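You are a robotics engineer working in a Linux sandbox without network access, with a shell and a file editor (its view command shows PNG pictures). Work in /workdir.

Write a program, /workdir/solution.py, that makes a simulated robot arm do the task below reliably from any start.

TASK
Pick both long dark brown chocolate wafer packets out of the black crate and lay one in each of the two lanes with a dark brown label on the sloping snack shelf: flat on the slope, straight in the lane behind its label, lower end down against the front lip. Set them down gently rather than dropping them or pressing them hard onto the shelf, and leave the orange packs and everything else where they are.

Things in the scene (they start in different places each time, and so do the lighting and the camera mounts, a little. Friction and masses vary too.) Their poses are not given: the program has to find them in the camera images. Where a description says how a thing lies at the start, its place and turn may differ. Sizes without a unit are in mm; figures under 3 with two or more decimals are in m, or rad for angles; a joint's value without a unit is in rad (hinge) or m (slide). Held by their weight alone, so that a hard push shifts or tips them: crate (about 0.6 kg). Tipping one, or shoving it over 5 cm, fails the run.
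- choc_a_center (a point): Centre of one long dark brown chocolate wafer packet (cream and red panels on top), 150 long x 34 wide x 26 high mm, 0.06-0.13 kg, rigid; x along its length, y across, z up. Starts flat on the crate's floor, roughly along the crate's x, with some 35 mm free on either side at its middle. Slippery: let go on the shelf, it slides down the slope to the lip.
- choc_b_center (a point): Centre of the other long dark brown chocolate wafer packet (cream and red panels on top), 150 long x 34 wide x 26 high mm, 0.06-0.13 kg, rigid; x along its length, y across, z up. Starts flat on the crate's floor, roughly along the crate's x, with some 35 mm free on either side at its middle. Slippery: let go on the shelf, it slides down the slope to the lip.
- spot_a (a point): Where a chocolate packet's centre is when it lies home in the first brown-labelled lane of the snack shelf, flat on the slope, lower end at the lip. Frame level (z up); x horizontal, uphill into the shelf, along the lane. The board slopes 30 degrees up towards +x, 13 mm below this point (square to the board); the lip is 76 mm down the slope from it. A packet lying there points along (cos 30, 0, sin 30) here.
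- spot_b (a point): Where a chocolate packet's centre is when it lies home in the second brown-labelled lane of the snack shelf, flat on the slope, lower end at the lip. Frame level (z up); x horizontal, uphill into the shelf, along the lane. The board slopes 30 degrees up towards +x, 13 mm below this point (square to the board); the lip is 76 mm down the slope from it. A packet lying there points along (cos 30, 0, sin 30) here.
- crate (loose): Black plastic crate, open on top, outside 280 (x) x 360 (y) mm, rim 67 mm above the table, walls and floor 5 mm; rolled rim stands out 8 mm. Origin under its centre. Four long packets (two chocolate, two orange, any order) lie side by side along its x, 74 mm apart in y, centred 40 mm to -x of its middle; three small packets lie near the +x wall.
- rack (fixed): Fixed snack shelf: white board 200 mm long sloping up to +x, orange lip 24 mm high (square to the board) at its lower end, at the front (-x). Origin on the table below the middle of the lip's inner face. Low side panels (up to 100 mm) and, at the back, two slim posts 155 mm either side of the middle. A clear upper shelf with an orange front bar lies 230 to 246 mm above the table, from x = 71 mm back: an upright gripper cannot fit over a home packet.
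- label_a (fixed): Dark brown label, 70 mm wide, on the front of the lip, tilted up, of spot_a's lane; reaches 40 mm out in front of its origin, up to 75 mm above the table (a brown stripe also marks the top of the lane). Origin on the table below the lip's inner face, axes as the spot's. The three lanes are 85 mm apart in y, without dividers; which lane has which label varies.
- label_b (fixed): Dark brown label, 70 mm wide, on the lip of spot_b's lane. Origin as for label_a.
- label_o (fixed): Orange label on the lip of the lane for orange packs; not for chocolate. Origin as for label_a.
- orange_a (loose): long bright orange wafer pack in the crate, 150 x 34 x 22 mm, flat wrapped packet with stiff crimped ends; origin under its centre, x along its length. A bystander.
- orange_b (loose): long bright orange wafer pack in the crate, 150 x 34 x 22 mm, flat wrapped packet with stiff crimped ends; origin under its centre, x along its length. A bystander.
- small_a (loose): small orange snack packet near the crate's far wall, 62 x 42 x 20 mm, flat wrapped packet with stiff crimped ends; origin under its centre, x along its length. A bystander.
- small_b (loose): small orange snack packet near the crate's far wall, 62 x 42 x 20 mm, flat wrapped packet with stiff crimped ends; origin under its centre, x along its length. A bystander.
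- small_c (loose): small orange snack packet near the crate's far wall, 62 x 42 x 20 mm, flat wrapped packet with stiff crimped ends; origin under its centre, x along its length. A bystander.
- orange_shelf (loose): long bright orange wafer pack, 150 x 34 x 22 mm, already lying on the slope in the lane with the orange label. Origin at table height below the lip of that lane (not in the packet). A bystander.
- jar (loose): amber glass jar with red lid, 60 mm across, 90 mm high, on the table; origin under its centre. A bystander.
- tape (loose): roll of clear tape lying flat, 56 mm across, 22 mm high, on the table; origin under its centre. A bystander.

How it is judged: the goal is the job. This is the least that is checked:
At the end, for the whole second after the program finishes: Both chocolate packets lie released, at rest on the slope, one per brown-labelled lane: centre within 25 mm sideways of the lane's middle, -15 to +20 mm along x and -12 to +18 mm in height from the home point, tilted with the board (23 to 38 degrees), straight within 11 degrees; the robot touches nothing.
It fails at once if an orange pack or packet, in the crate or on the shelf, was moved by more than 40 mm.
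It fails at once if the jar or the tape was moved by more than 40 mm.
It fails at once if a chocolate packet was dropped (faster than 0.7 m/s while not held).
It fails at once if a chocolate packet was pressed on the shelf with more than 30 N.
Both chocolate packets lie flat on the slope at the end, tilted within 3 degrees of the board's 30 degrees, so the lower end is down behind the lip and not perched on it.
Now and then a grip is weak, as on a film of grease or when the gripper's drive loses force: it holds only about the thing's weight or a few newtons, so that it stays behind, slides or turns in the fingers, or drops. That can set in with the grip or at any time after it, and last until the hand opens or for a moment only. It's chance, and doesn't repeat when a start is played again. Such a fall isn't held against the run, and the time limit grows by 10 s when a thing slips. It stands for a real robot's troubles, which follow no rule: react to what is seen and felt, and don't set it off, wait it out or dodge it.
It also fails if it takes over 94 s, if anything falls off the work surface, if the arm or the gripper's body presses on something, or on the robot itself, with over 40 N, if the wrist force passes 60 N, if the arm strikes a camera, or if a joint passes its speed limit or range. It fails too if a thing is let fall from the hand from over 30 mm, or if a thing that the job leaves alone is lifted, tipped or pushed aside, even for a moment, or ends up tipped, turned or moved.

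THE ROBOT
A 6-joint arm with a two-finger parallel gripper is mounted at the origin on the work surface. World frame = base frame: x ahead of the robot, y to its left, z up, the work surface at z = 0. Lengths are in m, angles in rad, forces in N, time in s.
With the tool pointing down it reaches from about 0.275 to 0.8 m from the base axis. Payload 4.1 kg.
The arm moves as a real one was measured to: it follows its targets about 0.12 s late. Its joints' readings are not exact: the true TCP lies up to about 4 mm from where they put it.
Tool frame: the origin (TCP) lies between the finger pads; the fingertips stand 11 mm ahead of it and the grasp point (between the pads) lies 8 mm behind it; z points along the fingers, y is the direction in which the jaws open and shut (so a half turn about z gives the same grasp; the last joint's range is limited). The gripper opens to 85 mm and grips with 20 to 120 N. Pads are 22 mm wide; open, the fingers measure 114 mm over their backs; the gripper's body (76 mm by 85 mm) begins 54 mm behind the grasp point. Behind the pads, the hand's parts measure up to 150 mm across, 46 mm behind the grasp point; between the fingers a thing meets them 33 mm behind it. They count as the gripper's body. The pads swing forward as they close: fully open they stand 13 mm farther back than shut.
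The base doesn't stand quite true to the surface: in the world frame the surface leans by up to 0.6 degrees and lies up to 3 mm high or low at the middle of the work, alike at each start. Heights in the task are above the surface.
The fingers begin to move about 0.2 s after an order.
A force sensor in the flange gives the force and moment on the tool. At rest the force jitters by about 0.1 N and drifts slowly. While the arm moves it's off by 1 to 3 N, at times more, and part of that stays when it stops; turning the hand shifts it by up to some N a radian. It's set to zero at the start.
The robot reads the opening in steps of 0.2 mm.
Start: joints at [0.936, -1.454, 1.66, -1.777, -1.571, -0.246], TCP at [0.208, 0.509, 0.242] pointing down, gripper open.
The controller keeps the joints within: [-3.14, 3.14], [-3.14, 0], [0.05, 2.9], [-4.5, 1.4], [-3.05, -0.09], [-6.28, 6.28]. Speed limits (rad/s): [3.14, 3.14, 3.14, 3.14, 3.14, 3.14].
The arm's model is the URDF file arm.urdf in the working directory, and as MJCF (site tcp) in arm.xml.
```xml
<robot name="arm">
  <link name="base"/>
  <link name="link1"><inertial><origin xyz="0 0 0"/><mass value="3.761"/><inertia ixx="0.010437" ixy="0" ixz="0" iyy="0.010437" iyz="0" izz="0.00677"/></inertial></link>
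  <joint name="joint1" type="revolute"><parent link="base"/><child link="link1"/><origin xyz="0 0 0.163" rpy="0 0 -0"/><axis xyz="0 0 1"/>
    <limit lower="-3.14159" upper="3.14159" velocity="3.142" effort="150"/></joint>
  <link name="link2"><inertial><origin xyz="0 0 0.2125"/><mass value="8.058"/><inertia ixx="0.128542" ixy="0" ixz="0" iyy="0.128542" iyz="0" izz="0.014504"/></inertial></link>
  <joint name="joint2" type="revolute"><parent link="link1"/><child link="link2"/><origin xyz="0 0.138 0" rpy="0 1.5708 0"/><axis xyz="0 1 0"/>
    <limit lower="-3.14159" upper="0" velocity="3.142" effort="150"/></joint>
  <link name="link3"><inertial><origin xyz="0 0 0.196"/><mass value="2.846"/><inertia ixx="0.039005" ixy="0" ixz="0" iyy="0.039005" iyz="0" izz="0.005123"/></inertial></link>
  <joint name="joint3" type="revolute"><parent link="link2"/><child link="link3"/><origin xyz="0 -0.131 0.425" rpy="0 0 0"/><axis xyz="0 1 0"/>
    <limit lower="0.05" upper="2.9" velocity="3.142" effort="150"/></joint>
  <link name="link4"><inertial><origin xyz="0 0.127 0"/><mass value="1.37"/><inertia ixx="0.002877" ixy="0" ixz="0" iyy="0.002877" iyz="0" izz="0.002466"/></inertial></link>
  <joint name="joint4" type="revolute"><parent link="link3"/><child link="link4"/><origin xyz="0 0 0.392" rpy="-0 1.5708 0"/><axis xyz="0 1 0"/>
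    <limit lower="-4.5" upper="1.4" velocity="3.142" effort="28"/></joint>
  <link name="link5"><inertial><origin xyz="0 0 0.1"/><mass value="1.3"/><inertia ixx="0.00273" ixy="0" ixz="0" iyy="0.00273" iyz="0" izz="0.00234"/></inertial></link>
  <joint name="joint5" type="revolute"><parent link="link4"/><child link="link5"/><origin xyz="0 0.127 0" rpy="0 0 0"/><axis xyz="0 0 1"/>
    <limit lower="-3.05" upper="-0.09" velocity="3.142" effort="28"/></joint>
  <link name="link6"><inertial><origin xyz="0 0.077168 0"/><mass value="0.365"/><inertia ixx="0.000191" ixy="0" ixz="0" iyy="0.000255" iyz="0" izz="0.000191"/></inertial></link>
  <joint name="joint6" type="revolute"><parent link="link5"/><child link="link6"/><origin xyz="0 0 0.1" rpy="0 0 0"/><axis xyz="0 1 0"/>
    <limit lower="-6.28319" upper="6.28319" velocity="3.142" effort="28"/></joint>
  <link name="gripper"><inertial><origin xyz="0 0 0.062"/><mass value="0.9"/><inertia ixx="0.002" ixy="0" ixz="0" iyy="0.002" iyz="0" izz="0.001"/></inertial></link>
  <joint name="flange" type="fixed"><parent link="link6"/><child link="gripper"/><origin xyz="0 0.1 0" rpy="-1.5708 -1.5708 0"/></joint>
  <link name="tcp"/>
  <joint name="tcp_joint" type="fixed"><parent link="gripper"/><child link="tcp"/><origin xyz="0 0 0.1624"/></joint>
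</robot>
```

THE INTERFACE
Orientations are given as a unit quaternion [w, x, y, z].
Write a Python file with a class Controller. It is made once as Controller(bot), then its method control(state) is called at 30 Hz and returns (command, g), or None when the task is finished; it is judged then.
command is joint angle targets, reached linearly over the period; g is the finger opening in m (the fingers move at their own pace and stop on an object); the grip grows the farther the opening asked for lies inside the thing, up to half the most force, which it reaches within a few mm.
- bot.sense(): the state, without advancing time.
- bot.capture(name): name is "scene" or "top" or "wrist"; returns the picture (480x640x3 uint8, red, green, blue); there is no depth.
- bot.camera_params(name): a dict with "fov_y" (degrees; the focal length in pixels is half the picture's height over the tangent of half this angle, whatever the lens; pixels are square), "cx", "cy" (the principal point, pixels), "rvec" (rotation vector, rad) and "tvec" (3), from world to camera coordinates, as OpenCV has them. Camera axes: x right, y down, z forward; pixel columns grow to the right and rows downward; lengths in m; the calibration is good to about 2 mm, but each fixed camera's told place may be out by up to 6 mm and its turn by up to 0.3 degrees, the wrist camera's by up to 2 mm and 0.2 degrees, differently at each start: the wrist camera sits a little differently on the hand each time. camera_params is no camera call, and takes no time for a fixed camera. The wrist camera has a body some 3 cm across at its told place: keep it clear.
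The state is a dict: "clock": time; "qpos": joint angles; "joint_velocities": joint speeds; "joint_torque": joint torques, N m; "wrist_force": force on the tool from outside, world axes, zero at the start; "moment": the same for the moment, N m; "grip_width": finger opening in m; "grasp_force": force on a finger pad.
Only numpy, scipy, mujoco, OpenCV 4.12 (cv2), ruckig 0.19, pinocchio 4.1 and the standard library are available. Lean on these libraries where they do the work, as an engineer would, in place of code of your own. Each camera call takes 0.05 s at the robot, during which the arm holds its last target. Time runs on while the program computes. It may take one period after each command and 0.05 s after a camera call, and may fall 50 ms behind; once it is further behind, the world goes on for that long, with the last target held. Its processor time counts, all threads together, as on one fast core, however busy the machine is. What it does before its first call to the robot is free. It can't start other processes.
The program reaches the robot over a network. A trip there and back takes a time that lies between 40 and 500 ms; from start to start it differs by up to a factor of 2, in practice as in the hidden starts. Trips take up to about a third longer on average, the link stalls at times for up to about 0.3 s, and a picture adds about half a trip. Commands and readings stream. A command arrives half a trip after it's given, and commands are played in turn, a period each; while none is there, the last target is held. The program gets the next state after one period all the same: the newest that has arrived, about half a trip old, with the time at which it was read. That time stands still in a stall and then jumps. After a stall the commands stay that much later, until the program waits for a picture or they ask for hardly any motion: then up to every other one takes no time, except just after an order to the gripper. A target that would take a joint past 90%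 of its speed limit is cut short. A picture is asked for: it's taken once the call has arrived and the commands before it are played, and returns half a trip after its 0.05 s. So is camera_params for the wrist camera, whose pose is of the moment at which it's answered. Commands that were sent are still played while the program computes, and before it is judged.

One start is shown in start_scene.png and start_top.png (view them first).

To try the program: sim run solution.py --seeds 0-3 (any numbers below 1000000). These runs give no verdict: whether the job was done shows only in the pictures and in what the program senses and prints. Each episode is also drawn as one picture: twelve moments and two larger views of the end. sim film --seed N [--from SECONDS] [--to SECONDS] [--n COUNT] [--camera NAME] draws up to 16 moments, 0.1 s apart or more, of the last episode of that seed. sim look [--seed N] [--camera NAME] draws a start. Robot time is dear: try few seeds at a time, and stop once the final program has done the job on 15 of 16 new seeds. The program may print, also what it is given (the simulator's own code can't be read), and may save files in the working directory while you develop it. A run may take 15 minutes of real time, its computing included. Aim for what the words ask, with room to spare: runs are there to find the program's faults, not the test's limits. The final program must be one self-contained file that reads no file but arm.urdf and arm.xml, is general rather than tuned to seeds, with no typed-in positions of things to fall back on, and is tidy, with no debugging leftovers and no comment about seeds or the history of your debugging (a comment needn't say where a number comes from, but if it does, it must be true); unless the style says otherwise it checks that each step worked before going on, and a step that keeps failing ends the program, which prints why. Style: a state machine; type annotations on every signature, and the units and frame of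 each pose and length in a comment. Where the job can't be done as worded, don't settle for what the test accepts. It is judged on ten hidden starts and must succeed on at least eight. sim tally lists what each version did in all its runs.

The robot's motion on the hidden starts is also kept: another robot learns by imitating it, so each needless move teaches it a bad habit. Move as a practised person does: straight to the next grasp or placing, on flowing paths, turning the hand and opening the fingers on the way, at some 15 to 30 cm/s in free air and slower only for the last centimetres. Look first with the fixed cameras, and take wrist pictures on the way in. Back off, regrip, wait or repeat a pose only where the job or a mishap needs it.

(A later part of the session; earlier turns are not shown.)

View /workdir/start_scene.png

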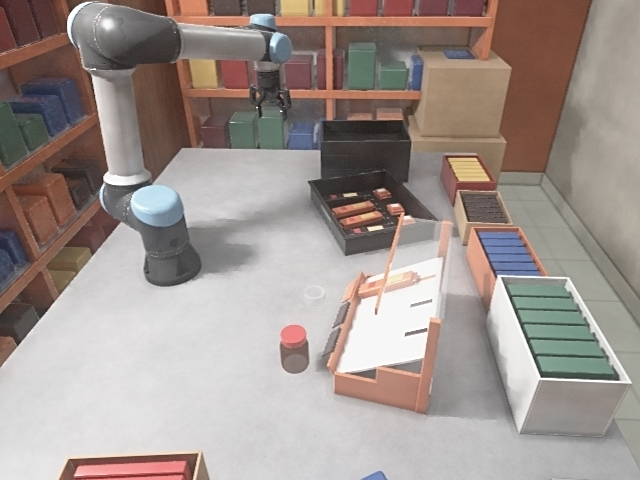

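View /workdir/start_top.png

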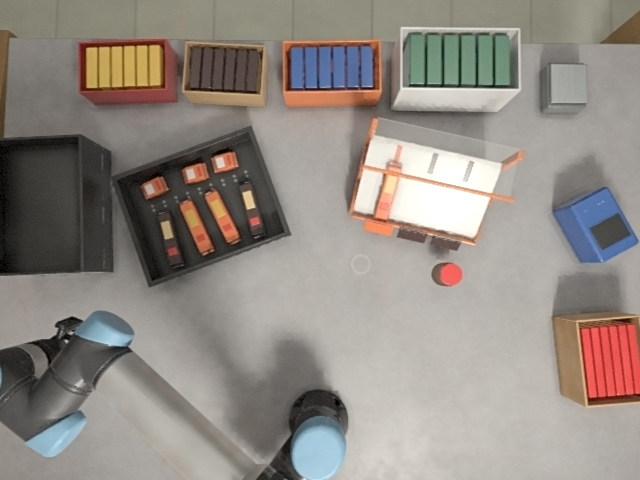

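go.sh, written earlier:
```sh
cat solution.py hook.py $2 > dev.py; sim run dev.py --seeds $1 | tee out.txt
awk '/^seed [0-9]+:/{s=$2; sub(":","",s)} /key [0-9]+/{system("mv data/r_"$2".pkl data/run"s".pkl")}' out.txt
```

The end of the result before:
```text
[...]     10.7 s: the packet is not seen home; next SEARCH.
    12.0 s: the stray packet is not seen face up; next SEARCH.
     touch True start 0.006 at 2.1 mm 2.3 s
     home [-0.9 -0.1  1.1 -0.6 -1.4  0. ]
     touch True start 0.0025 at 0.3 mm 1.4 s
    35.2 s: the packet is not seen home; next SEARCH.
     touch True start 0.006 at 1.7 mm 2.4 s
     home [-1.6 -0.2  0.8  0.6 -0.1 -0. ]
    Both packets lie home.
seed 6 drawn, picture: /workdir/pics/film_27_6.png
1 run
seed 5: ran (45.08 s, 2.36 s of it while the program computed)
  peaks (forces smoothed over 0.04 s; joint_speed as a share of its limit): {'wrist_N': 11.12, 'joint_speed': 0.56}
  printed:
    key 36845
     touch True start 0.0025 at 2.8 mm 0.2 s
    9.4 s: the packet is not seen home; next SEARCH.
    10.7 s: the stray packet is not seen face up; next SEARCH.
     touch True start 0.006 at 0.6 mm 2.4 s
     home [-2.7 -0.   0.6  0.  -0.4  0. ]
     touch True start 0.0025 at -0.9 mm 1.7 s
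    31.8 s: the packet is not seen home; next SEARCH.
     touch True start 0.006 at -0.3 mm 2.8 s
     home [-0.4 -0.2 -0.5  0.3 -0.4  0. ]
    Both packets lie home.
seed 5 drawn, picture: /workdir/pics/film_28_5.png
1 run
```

```bash
cd /workdir; cat > ends.py <<'E'
import cv2,numpy as np,re,sys
I=[]
for s,f in re.findall(r'seed (\d+) drawn, picture: (\S+)',open(sys.argv[1]).read()):
    a=cv2.imread(f)[675:]; a=np.hstack([a[:400,:600],a[:400,680:1100]]); cv2.putText(a,s,(500,30),0,1,(0,255,0),2); I.append(a)
cv2.imwrite('m.png',np.vstack([np.hstack(I[k:k+2]) for k in range(0,len(I),2)]))
E
md5sum solution.py; sim run solution.py --seeds 1000-1007 | tee a1.txt | grep -v drawn; python ends.py a1.txt
```

View /workdir/m.png

```text
b22e6b093efbac35316f39f674193816  solution.py
seed 1000: ran (24.82 s, 0.3 s of it while the program computed)
  peaks (forces smoothed over 0.04 s; joint_speed as a share of its limit): {'wrist_N': 15.78, 'joint_speed': 0.54}
  printed:
    Both packets lie home.
seed 1001: ran (22.73 s, 0.28 s of it while the program computed)
  peaks (forces smoothed over 0.04 s; joint_speed as a share of its limit): {'wrist_N': 11.39, 'joint_speed': 0.52}
  printed:
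    Both packets lie home.
seed 1002: ran (23.77 s, 0.36 s of it while the program computed)
  peaks (forces smoothed over 0.04 s; joint_speed as a share of its limit): {'wrist_N': 10.8, 'joint_speed': 0.48}
  printed:
    Both packets lie home.
seed 1003: ran (22.14 s, 0.38 s of it while the program computed)
  peaks (forces smoothed over 0.04 s; joint_speed as a share of its limit): {'wrist_N': 9.02, 'joint_speed': 0.57}
  printed:
    Both packets lie home.
seed 1004: ran (25.15 s, 0.33 s of it while the program computed)
  peaks (forces smoothed over 0.04 s; joint_speed as a share of its limit): {'wrist_N': 10.82, 'joint_speed': 0.52}
  printed:
    Both packets lie home.
seed 1005: ran (22.69 s, 0.27 s of it while the program computed)
  peaks (forces smoothed over 0.04 s; joint_speed as a share of its limit): {'wrist_N': 11.11, 'joint_speed': 0.55}
  printed:
    Both packets lie home.
seed 1006: ran (23.72 s, 0.28 s of it while the program computed)
  peaks (forces smoothed over 0.04 s; joint_speed as a share of its limit): {'wrist_N': 17.95, 'joint_speed': 0.58}
  printed:
    Both packets lie home.
seed 1007: ran (22.17 s, 0.33 s of it while the program computed)
  peaks (forces smoothed over 0.04 s; joint_speed as a share of its limit): {'wrist_N': 10.04, 'joint_speed': 0.56}
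  printed:
    Both packets lie home.
8 run
```

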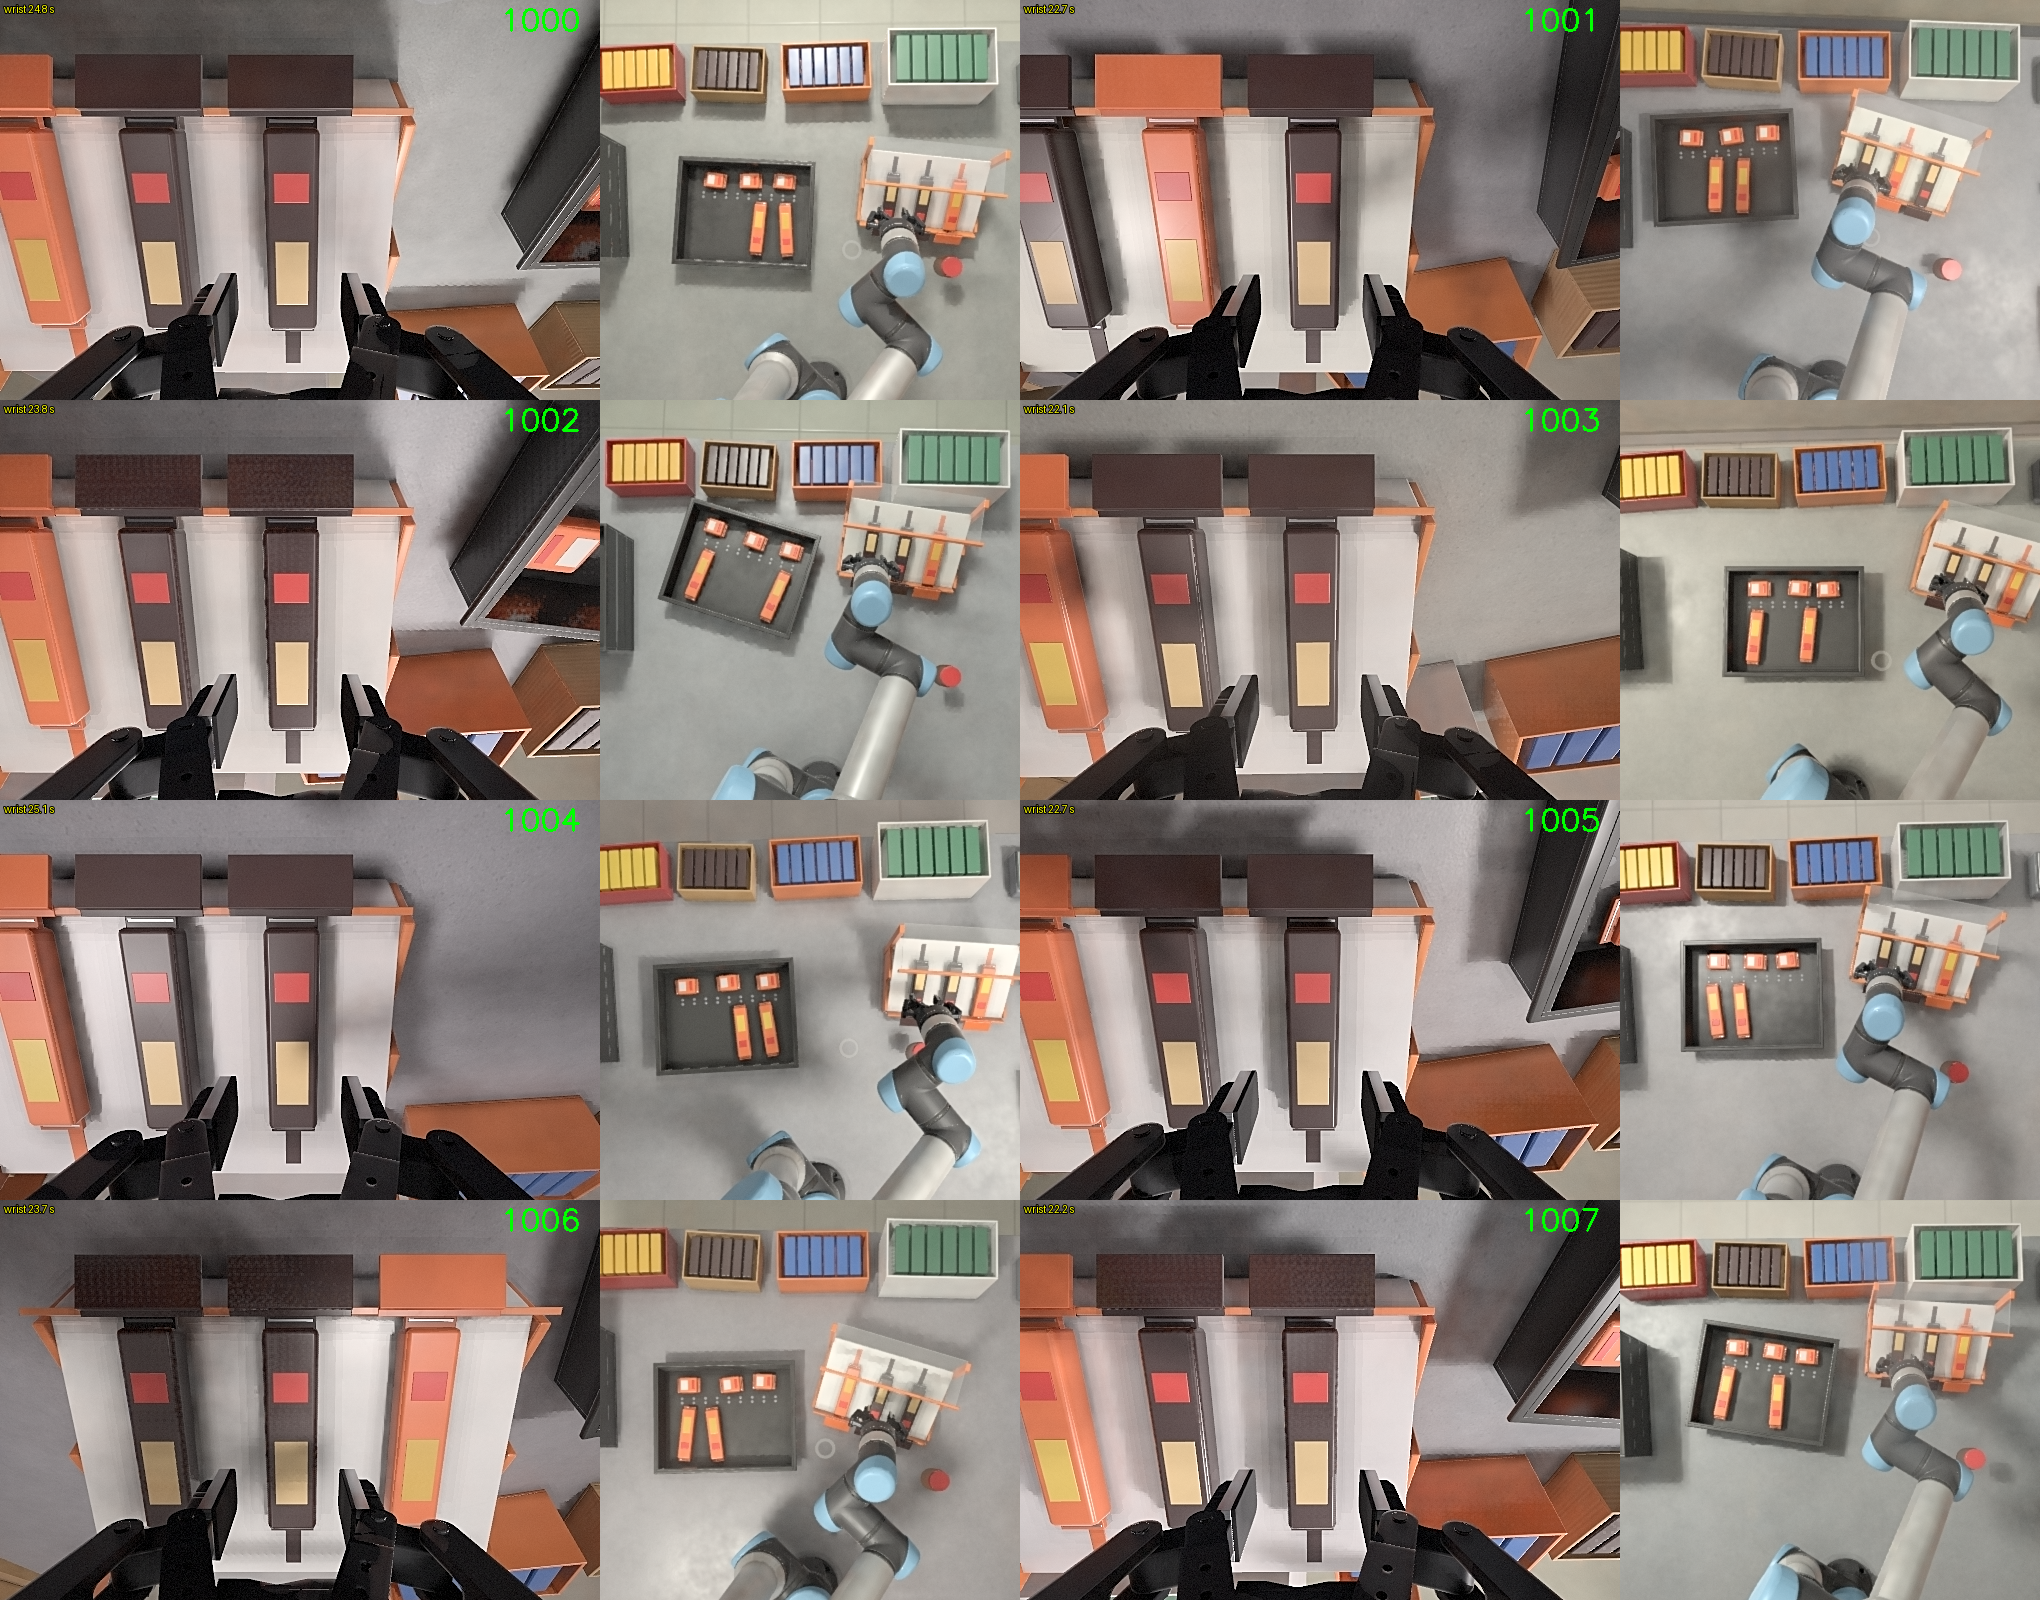

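```bash
cd /workdir; sim run solution.py --seeds 1008-1015 | tee a2.txt | grep -v drawn; python ends.py a2.txt
```

View /workdir/m.png

```text
seed 1008: ran (23.45 s, 0.29 s of it while the program computed)
  peaks (forces smoothed over 0.04 s; joint_speed as a share of its limit): {'wrist_N': 12.6, 'joint_speed': 0.53}
  printed:
    Both packets lie home.
seed 1009: ran (23.47 s, 0.31 s of it while the program computed)
  peaks (forces smoothed over 0.04 s; joint_speed as a share of its limit): {'wrist_N': 9.84, 'joint_speed': 0.54}
  printed:
    Both packets lie home.
seed 1010: ran (24.87 s, 0.34 s of it while the program computed)
  peaks (forces smoothed over 0.04 s; joint_speed as a share of its limit): {'wrist_N': 16.84, 'joint_speed': 0.5}
  printed:
    Both packets lie home.
seed 1011: ran (25.04 s, 0.33 s of it while the program computed)
  peaks (forces smoothed over 0.04 s; joint_speed as a share of its limit): {'wrist_N': 9.79, 'joint_speed': 0.54}
  printed:
    Both packets lie home.
seed 1012: ran (30.37 s, 1.38 s of it while the program computed)
  peaks (forces smoothed over 0.04 s; joint_speed as a share of its limit): {'wrist_N': 10.88, 'joint_speed': 0.52}
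  printed:
    5.4 s: the packet slipped out; next SEARCH.
    Both packets lie home.
seed 1013: ran (21.84 s, 0.33 s of it while the program computed)
  peaks (forces smoothed over 0.04 s; joint_speed as a share of its limit): {'wrist_N': 13.89, 'joint_speed': 0.56}
  printed:
    Both packets lie home.
seed 1014: ran (24.17 s, 0.28 s of it while the program computed)
  peaks (forces smoothed over 0.04 s; joint_speed as a share of its limit): {'wrist_N': 9.95, 'joint_speed': 0.52}
  printed:
    Both packets lie home.
seed 1015: ran (22.57 s, 0.32 s of it while the program computed)
  peaks (forces smoothed over 0.04 s; joint_speed as a share of its limit): {'wrist_N': 9.79, 'joint_speed': 0.49}
  printed:
    Both packets lie home.
8 run
```

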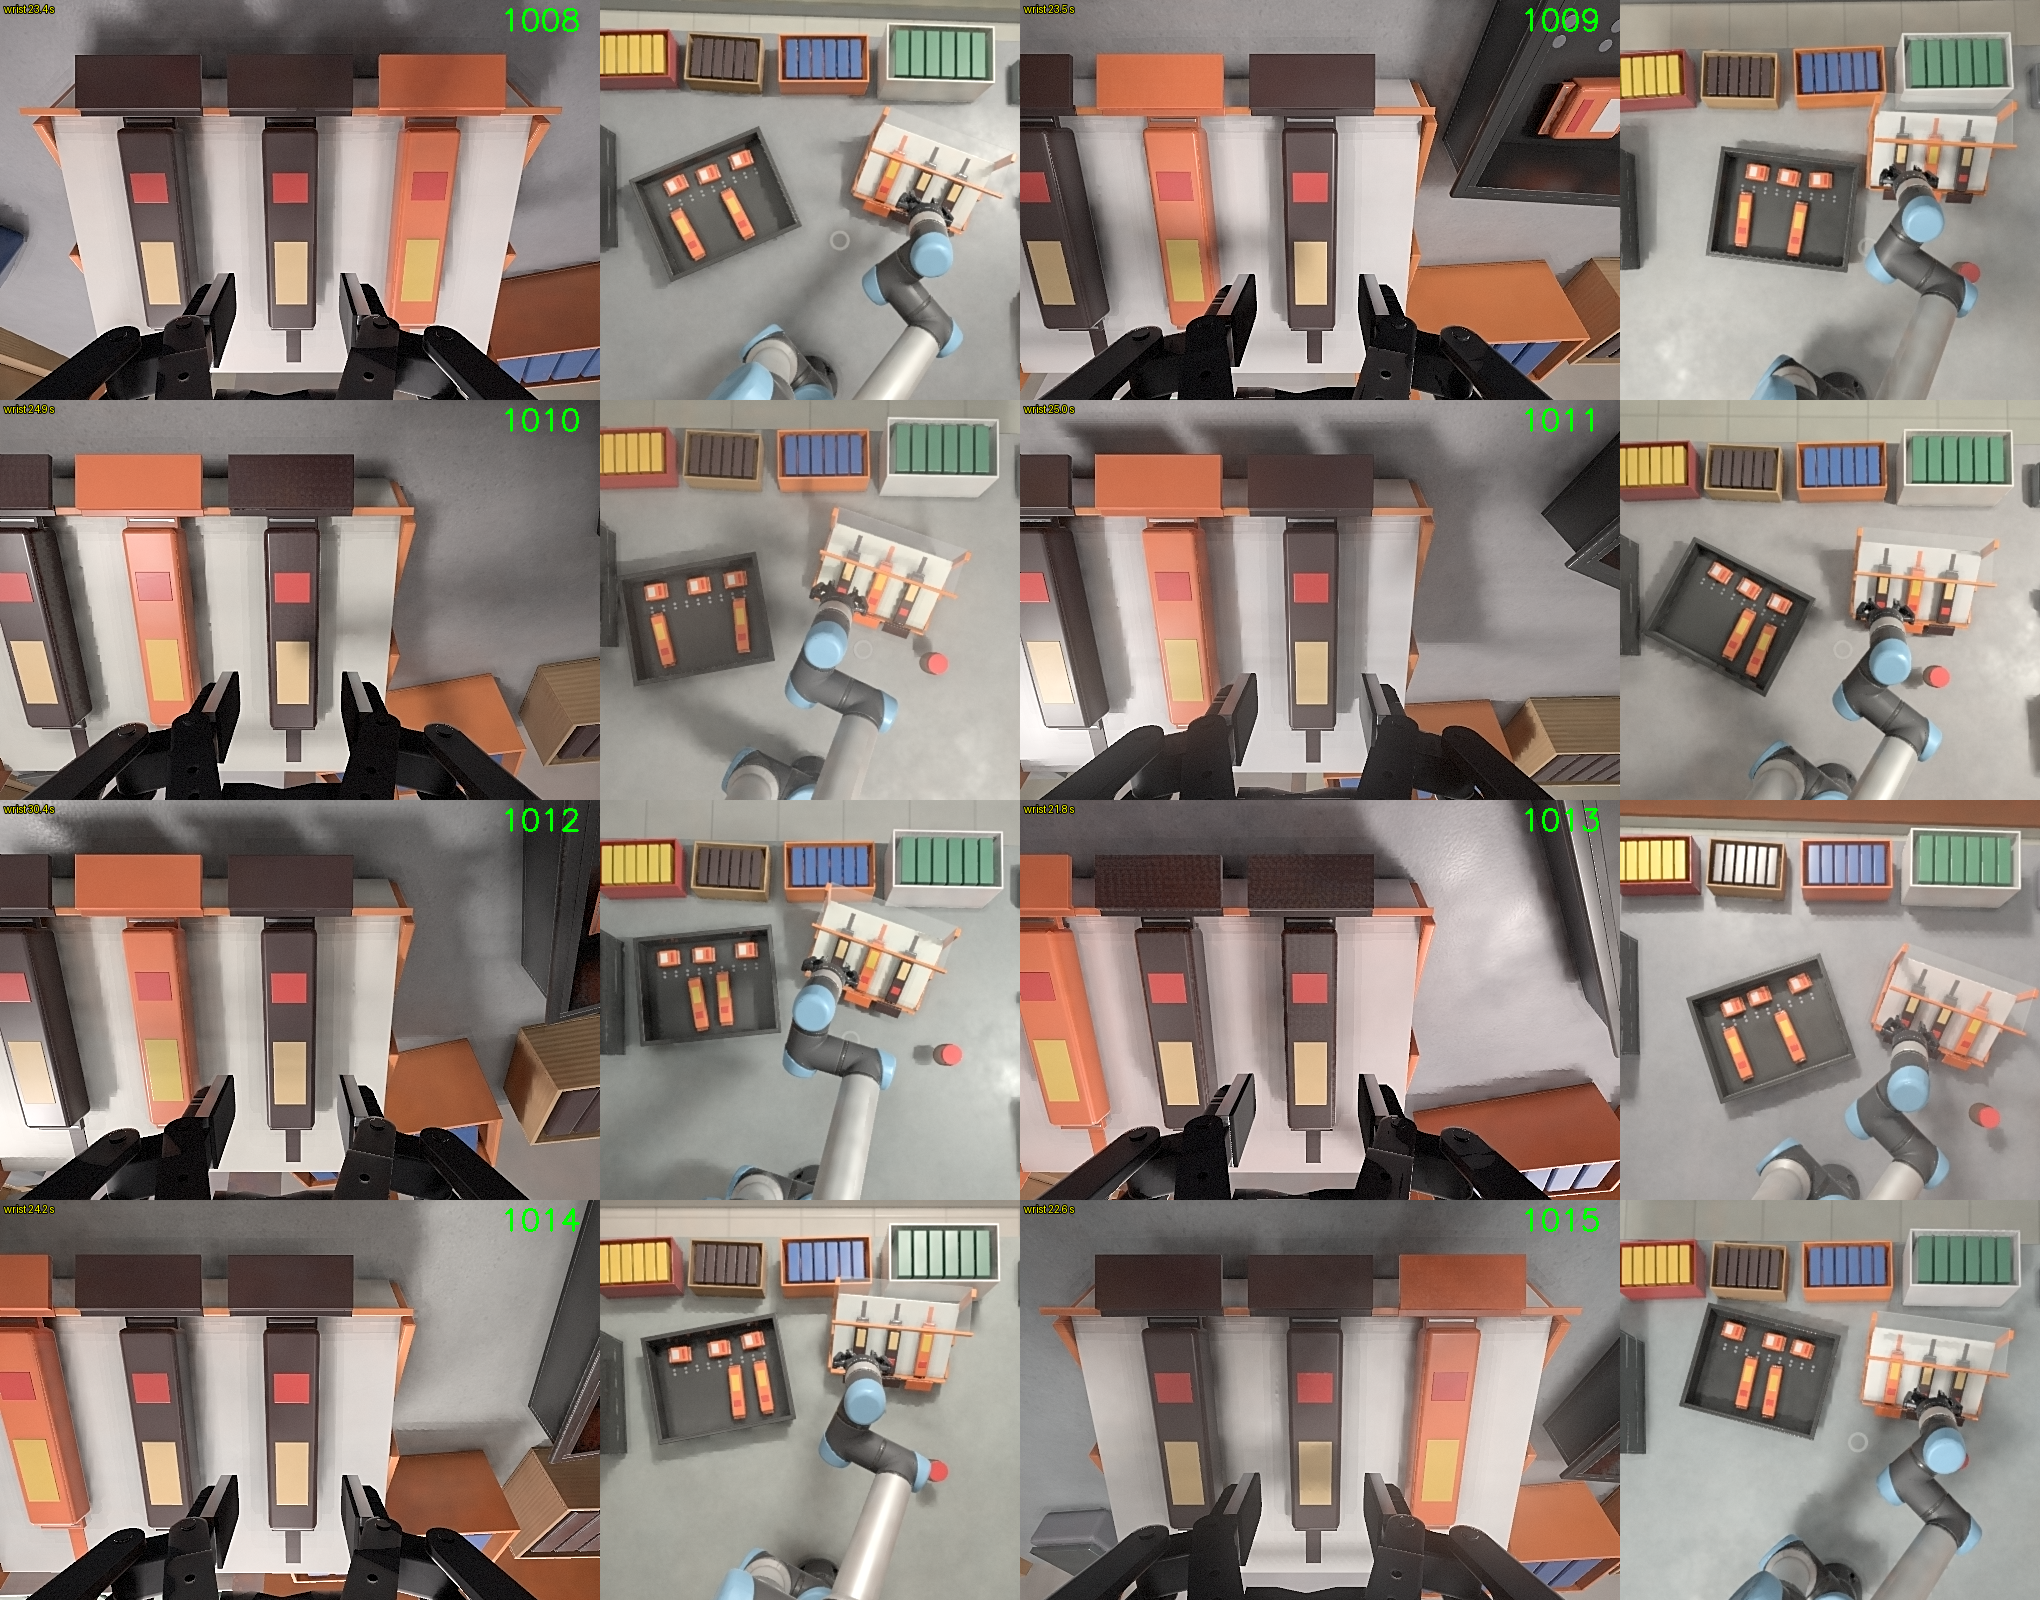

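```bash
cd /workdir; python - <<'E'
import cv2,numpy as np,re,subprocess,ast
o=[]
for s,f in re.findall(r'seed (\d+) drawn, picture: (\S+)',open('a1.txt').read()+open('a2.txt').read()):
    e=cv2.imread(f)[675:,600:]; p=subprocess.check_output(['sim','look','--seed',s,'--camera','top'],text=True).split()[-1]
    a=cv2.resize(cv2.imread(p),e.shape[1::-1],interpolation=cv2.INTER_AREA)
    o.append(cv2.convertScaleAbs(cv2.absdiff(cv2.GaussianBlur(a,(0,0),1),cv2.GaussianBlur(e,(0,0),1)),alpha=4)[70:330,70:530])
cv2.imwrite('z.png',np.vstack([np.hstack(o[k:k+4]) for k in range(0,16,4)]))
src=open('solution.py').read(); t=ast.parse(src)
print('unannotated',[n.name for n in ast.walk(t) if isinstance(n,ast.FunctionDef) and (n.returns is None or any(a.annotation is None and a.arg!='self' for a in n.args.args))])
print('unused',[w for w in set(re.findall(r'\b[A-Z][A-Z_]{3,}\b',src))|{n.name for n in ast.walk(t) if isinstance(n,ast.FunctionDef)} if len(re.findall(r'\b'+w+r'\b',src))<2])
E
grep -niE 'seed|debug|pickle|open\(|print\(' solution.py; md5sum solution.py; sim tally
```

View /workdir/z.png

```text
unannotated []
unused ['INTER_LINEAR', 'MORPH_OPEN', 'BORDER_REPLICATE', 'control', 'CC_STAT_AREA', '__add__', 'MORPH_TOPHAT', '__iter__']
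594:            print("Both packets lie home.")
596:            print(f"Giving up in {state.name}: {reason}.")
603:        print(f"{self.reading['clock']:.1f} s: {reason}; next {then.name}.")
b22e6b093efbac35316f39f674193816  solution.py
version 1, probe.py: 4 runs, on seeds 0-3; peak wrist force 0 N, highest fall 0 mm, largest shift of a thing to be left alone 0 mm
version 2, probe2.py: 1 runs, on seeds 1; peak wrist force 1 N, highest fall 0 mm, largest shift of a thing to be left alone 0 mm
version 3, dev.py: 1 runs, on seeds 1; peak wrist force 26 N, highest fall 0 mm, largest shift of a thing to be left alone 0 mm
version 4, dev.py: 6 runs, on seeds 2-7; peak wrist force 10 N, highest fall 13 mm, largest shift of a thing to be left alone 0 mm
version 5, dev.py: 4 runs, on seeds 1-4; peak wrist force 61 N, highest fall 79 mm, largest shift of a thing to be left alone 3 mm
version 6, dev.py: 3 runs, on seeds 1-3; peak wrist force 70 N, highest fall 79 mm, largest shift of a thing to be left alone 0 mm
version 7, dev.py: 4 runs, on seeds 0,12-14; peak wrist force 13 N, highest fall 0 mm, largest shift of a thing to be left alone 0 mm
version 8, dev.py: 2 runs, on seeds 69,110; peak wrist force 14 N, highest fall 0 mm, largest shift of a thing to be left alone 0 mm
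version 9, dev.py: 1 runs, on seeds 6; peak wrist force 51 N, highest fall 12 mm, largest shift of a thing to be left alone 15 mm
version 10, dev.py: 2 runs, on seeds 5-6; peak wrist force 11 N, highest fall 12 mm, largest shift of a thing to be left alone 0 mm
version 11, solution.py as it stands: 16 runs, on seeds 1000-1015; peak wrist force 18 N, highest fall 0 mm, largest shift of a thing to be left alone 0 mm
```

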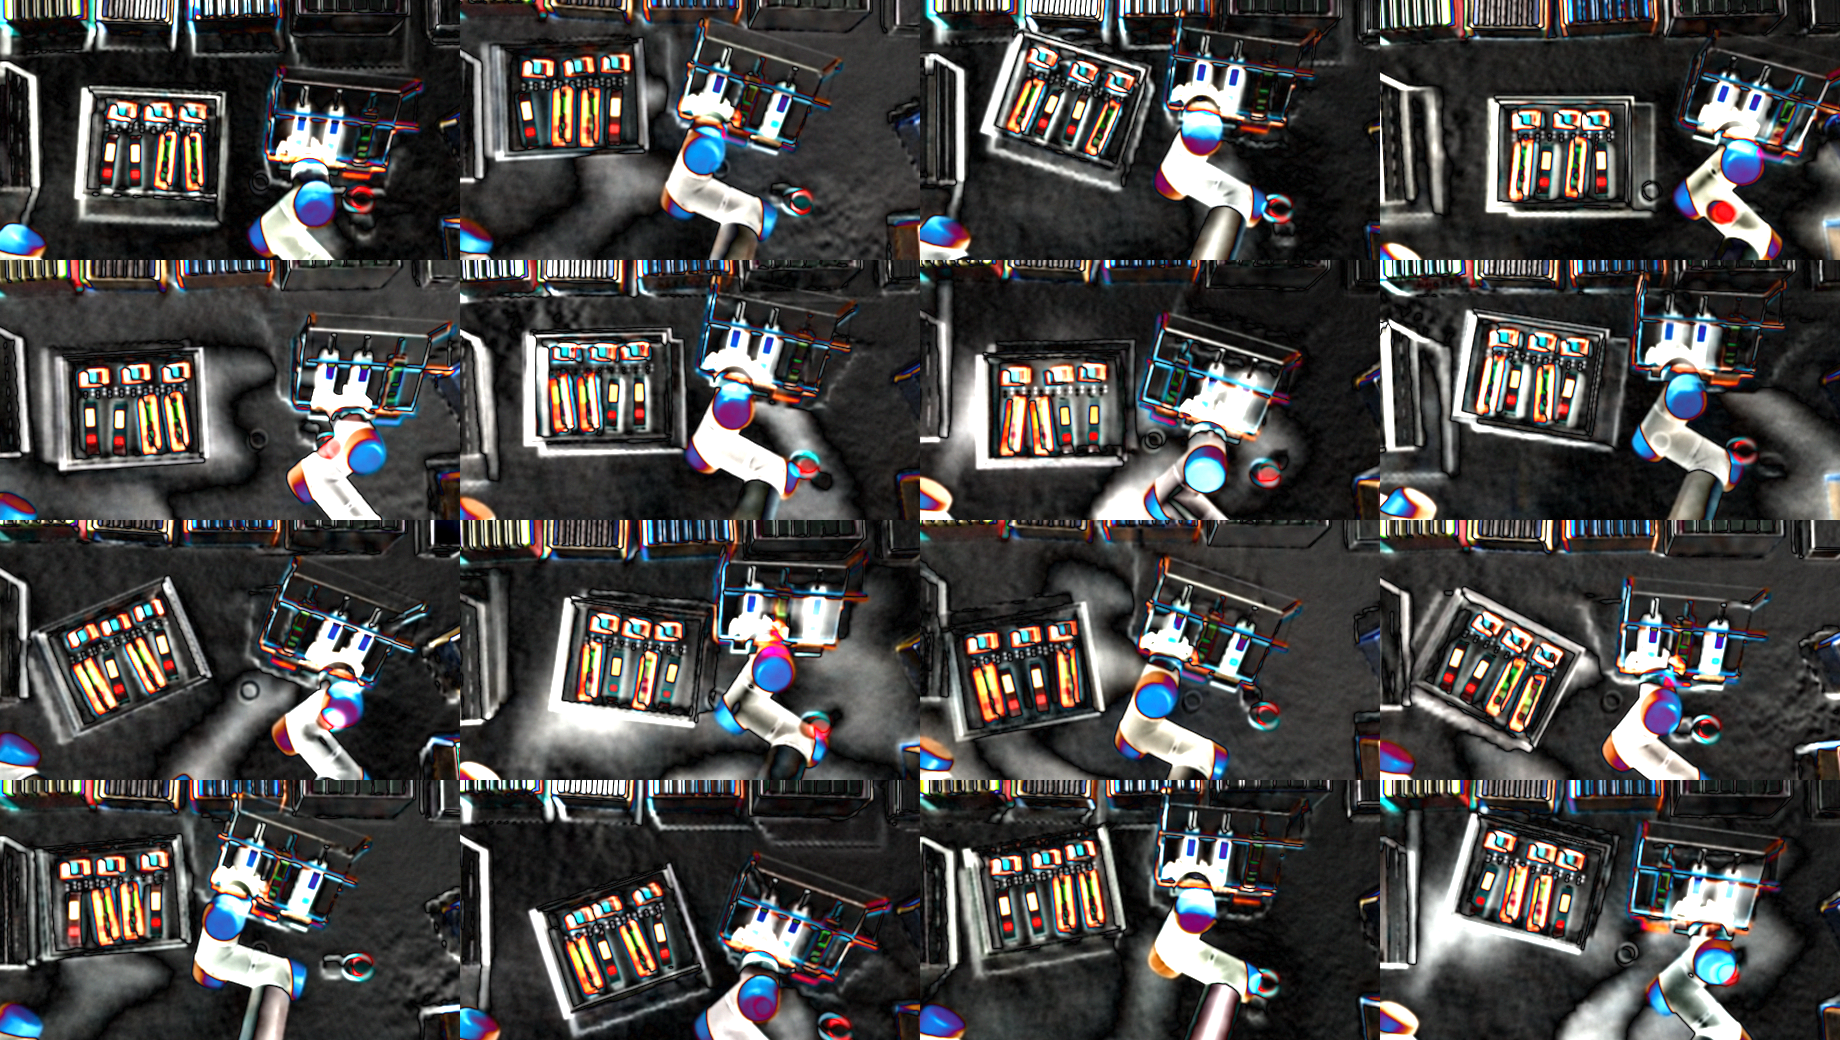

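```bash
cd /workdir; mkdir -p dev; mv an.py ba.py dev.py drop.py ed.py ends.py fz.py go.sh hook.py perch.py probe.py probe2.py show.py t[1-6].py tri.py u.py a1.txt a2.txt out.txt m.png z.png z2.png data dev/; rm -rf __pycache__; ls; md5sum solution.py
```

```text
arm.urdf
arm.xml
dev
pics
solution.py
start_scene.png
start_top.png
b22e6b093efbac35316f39f674193816  solution.py
```

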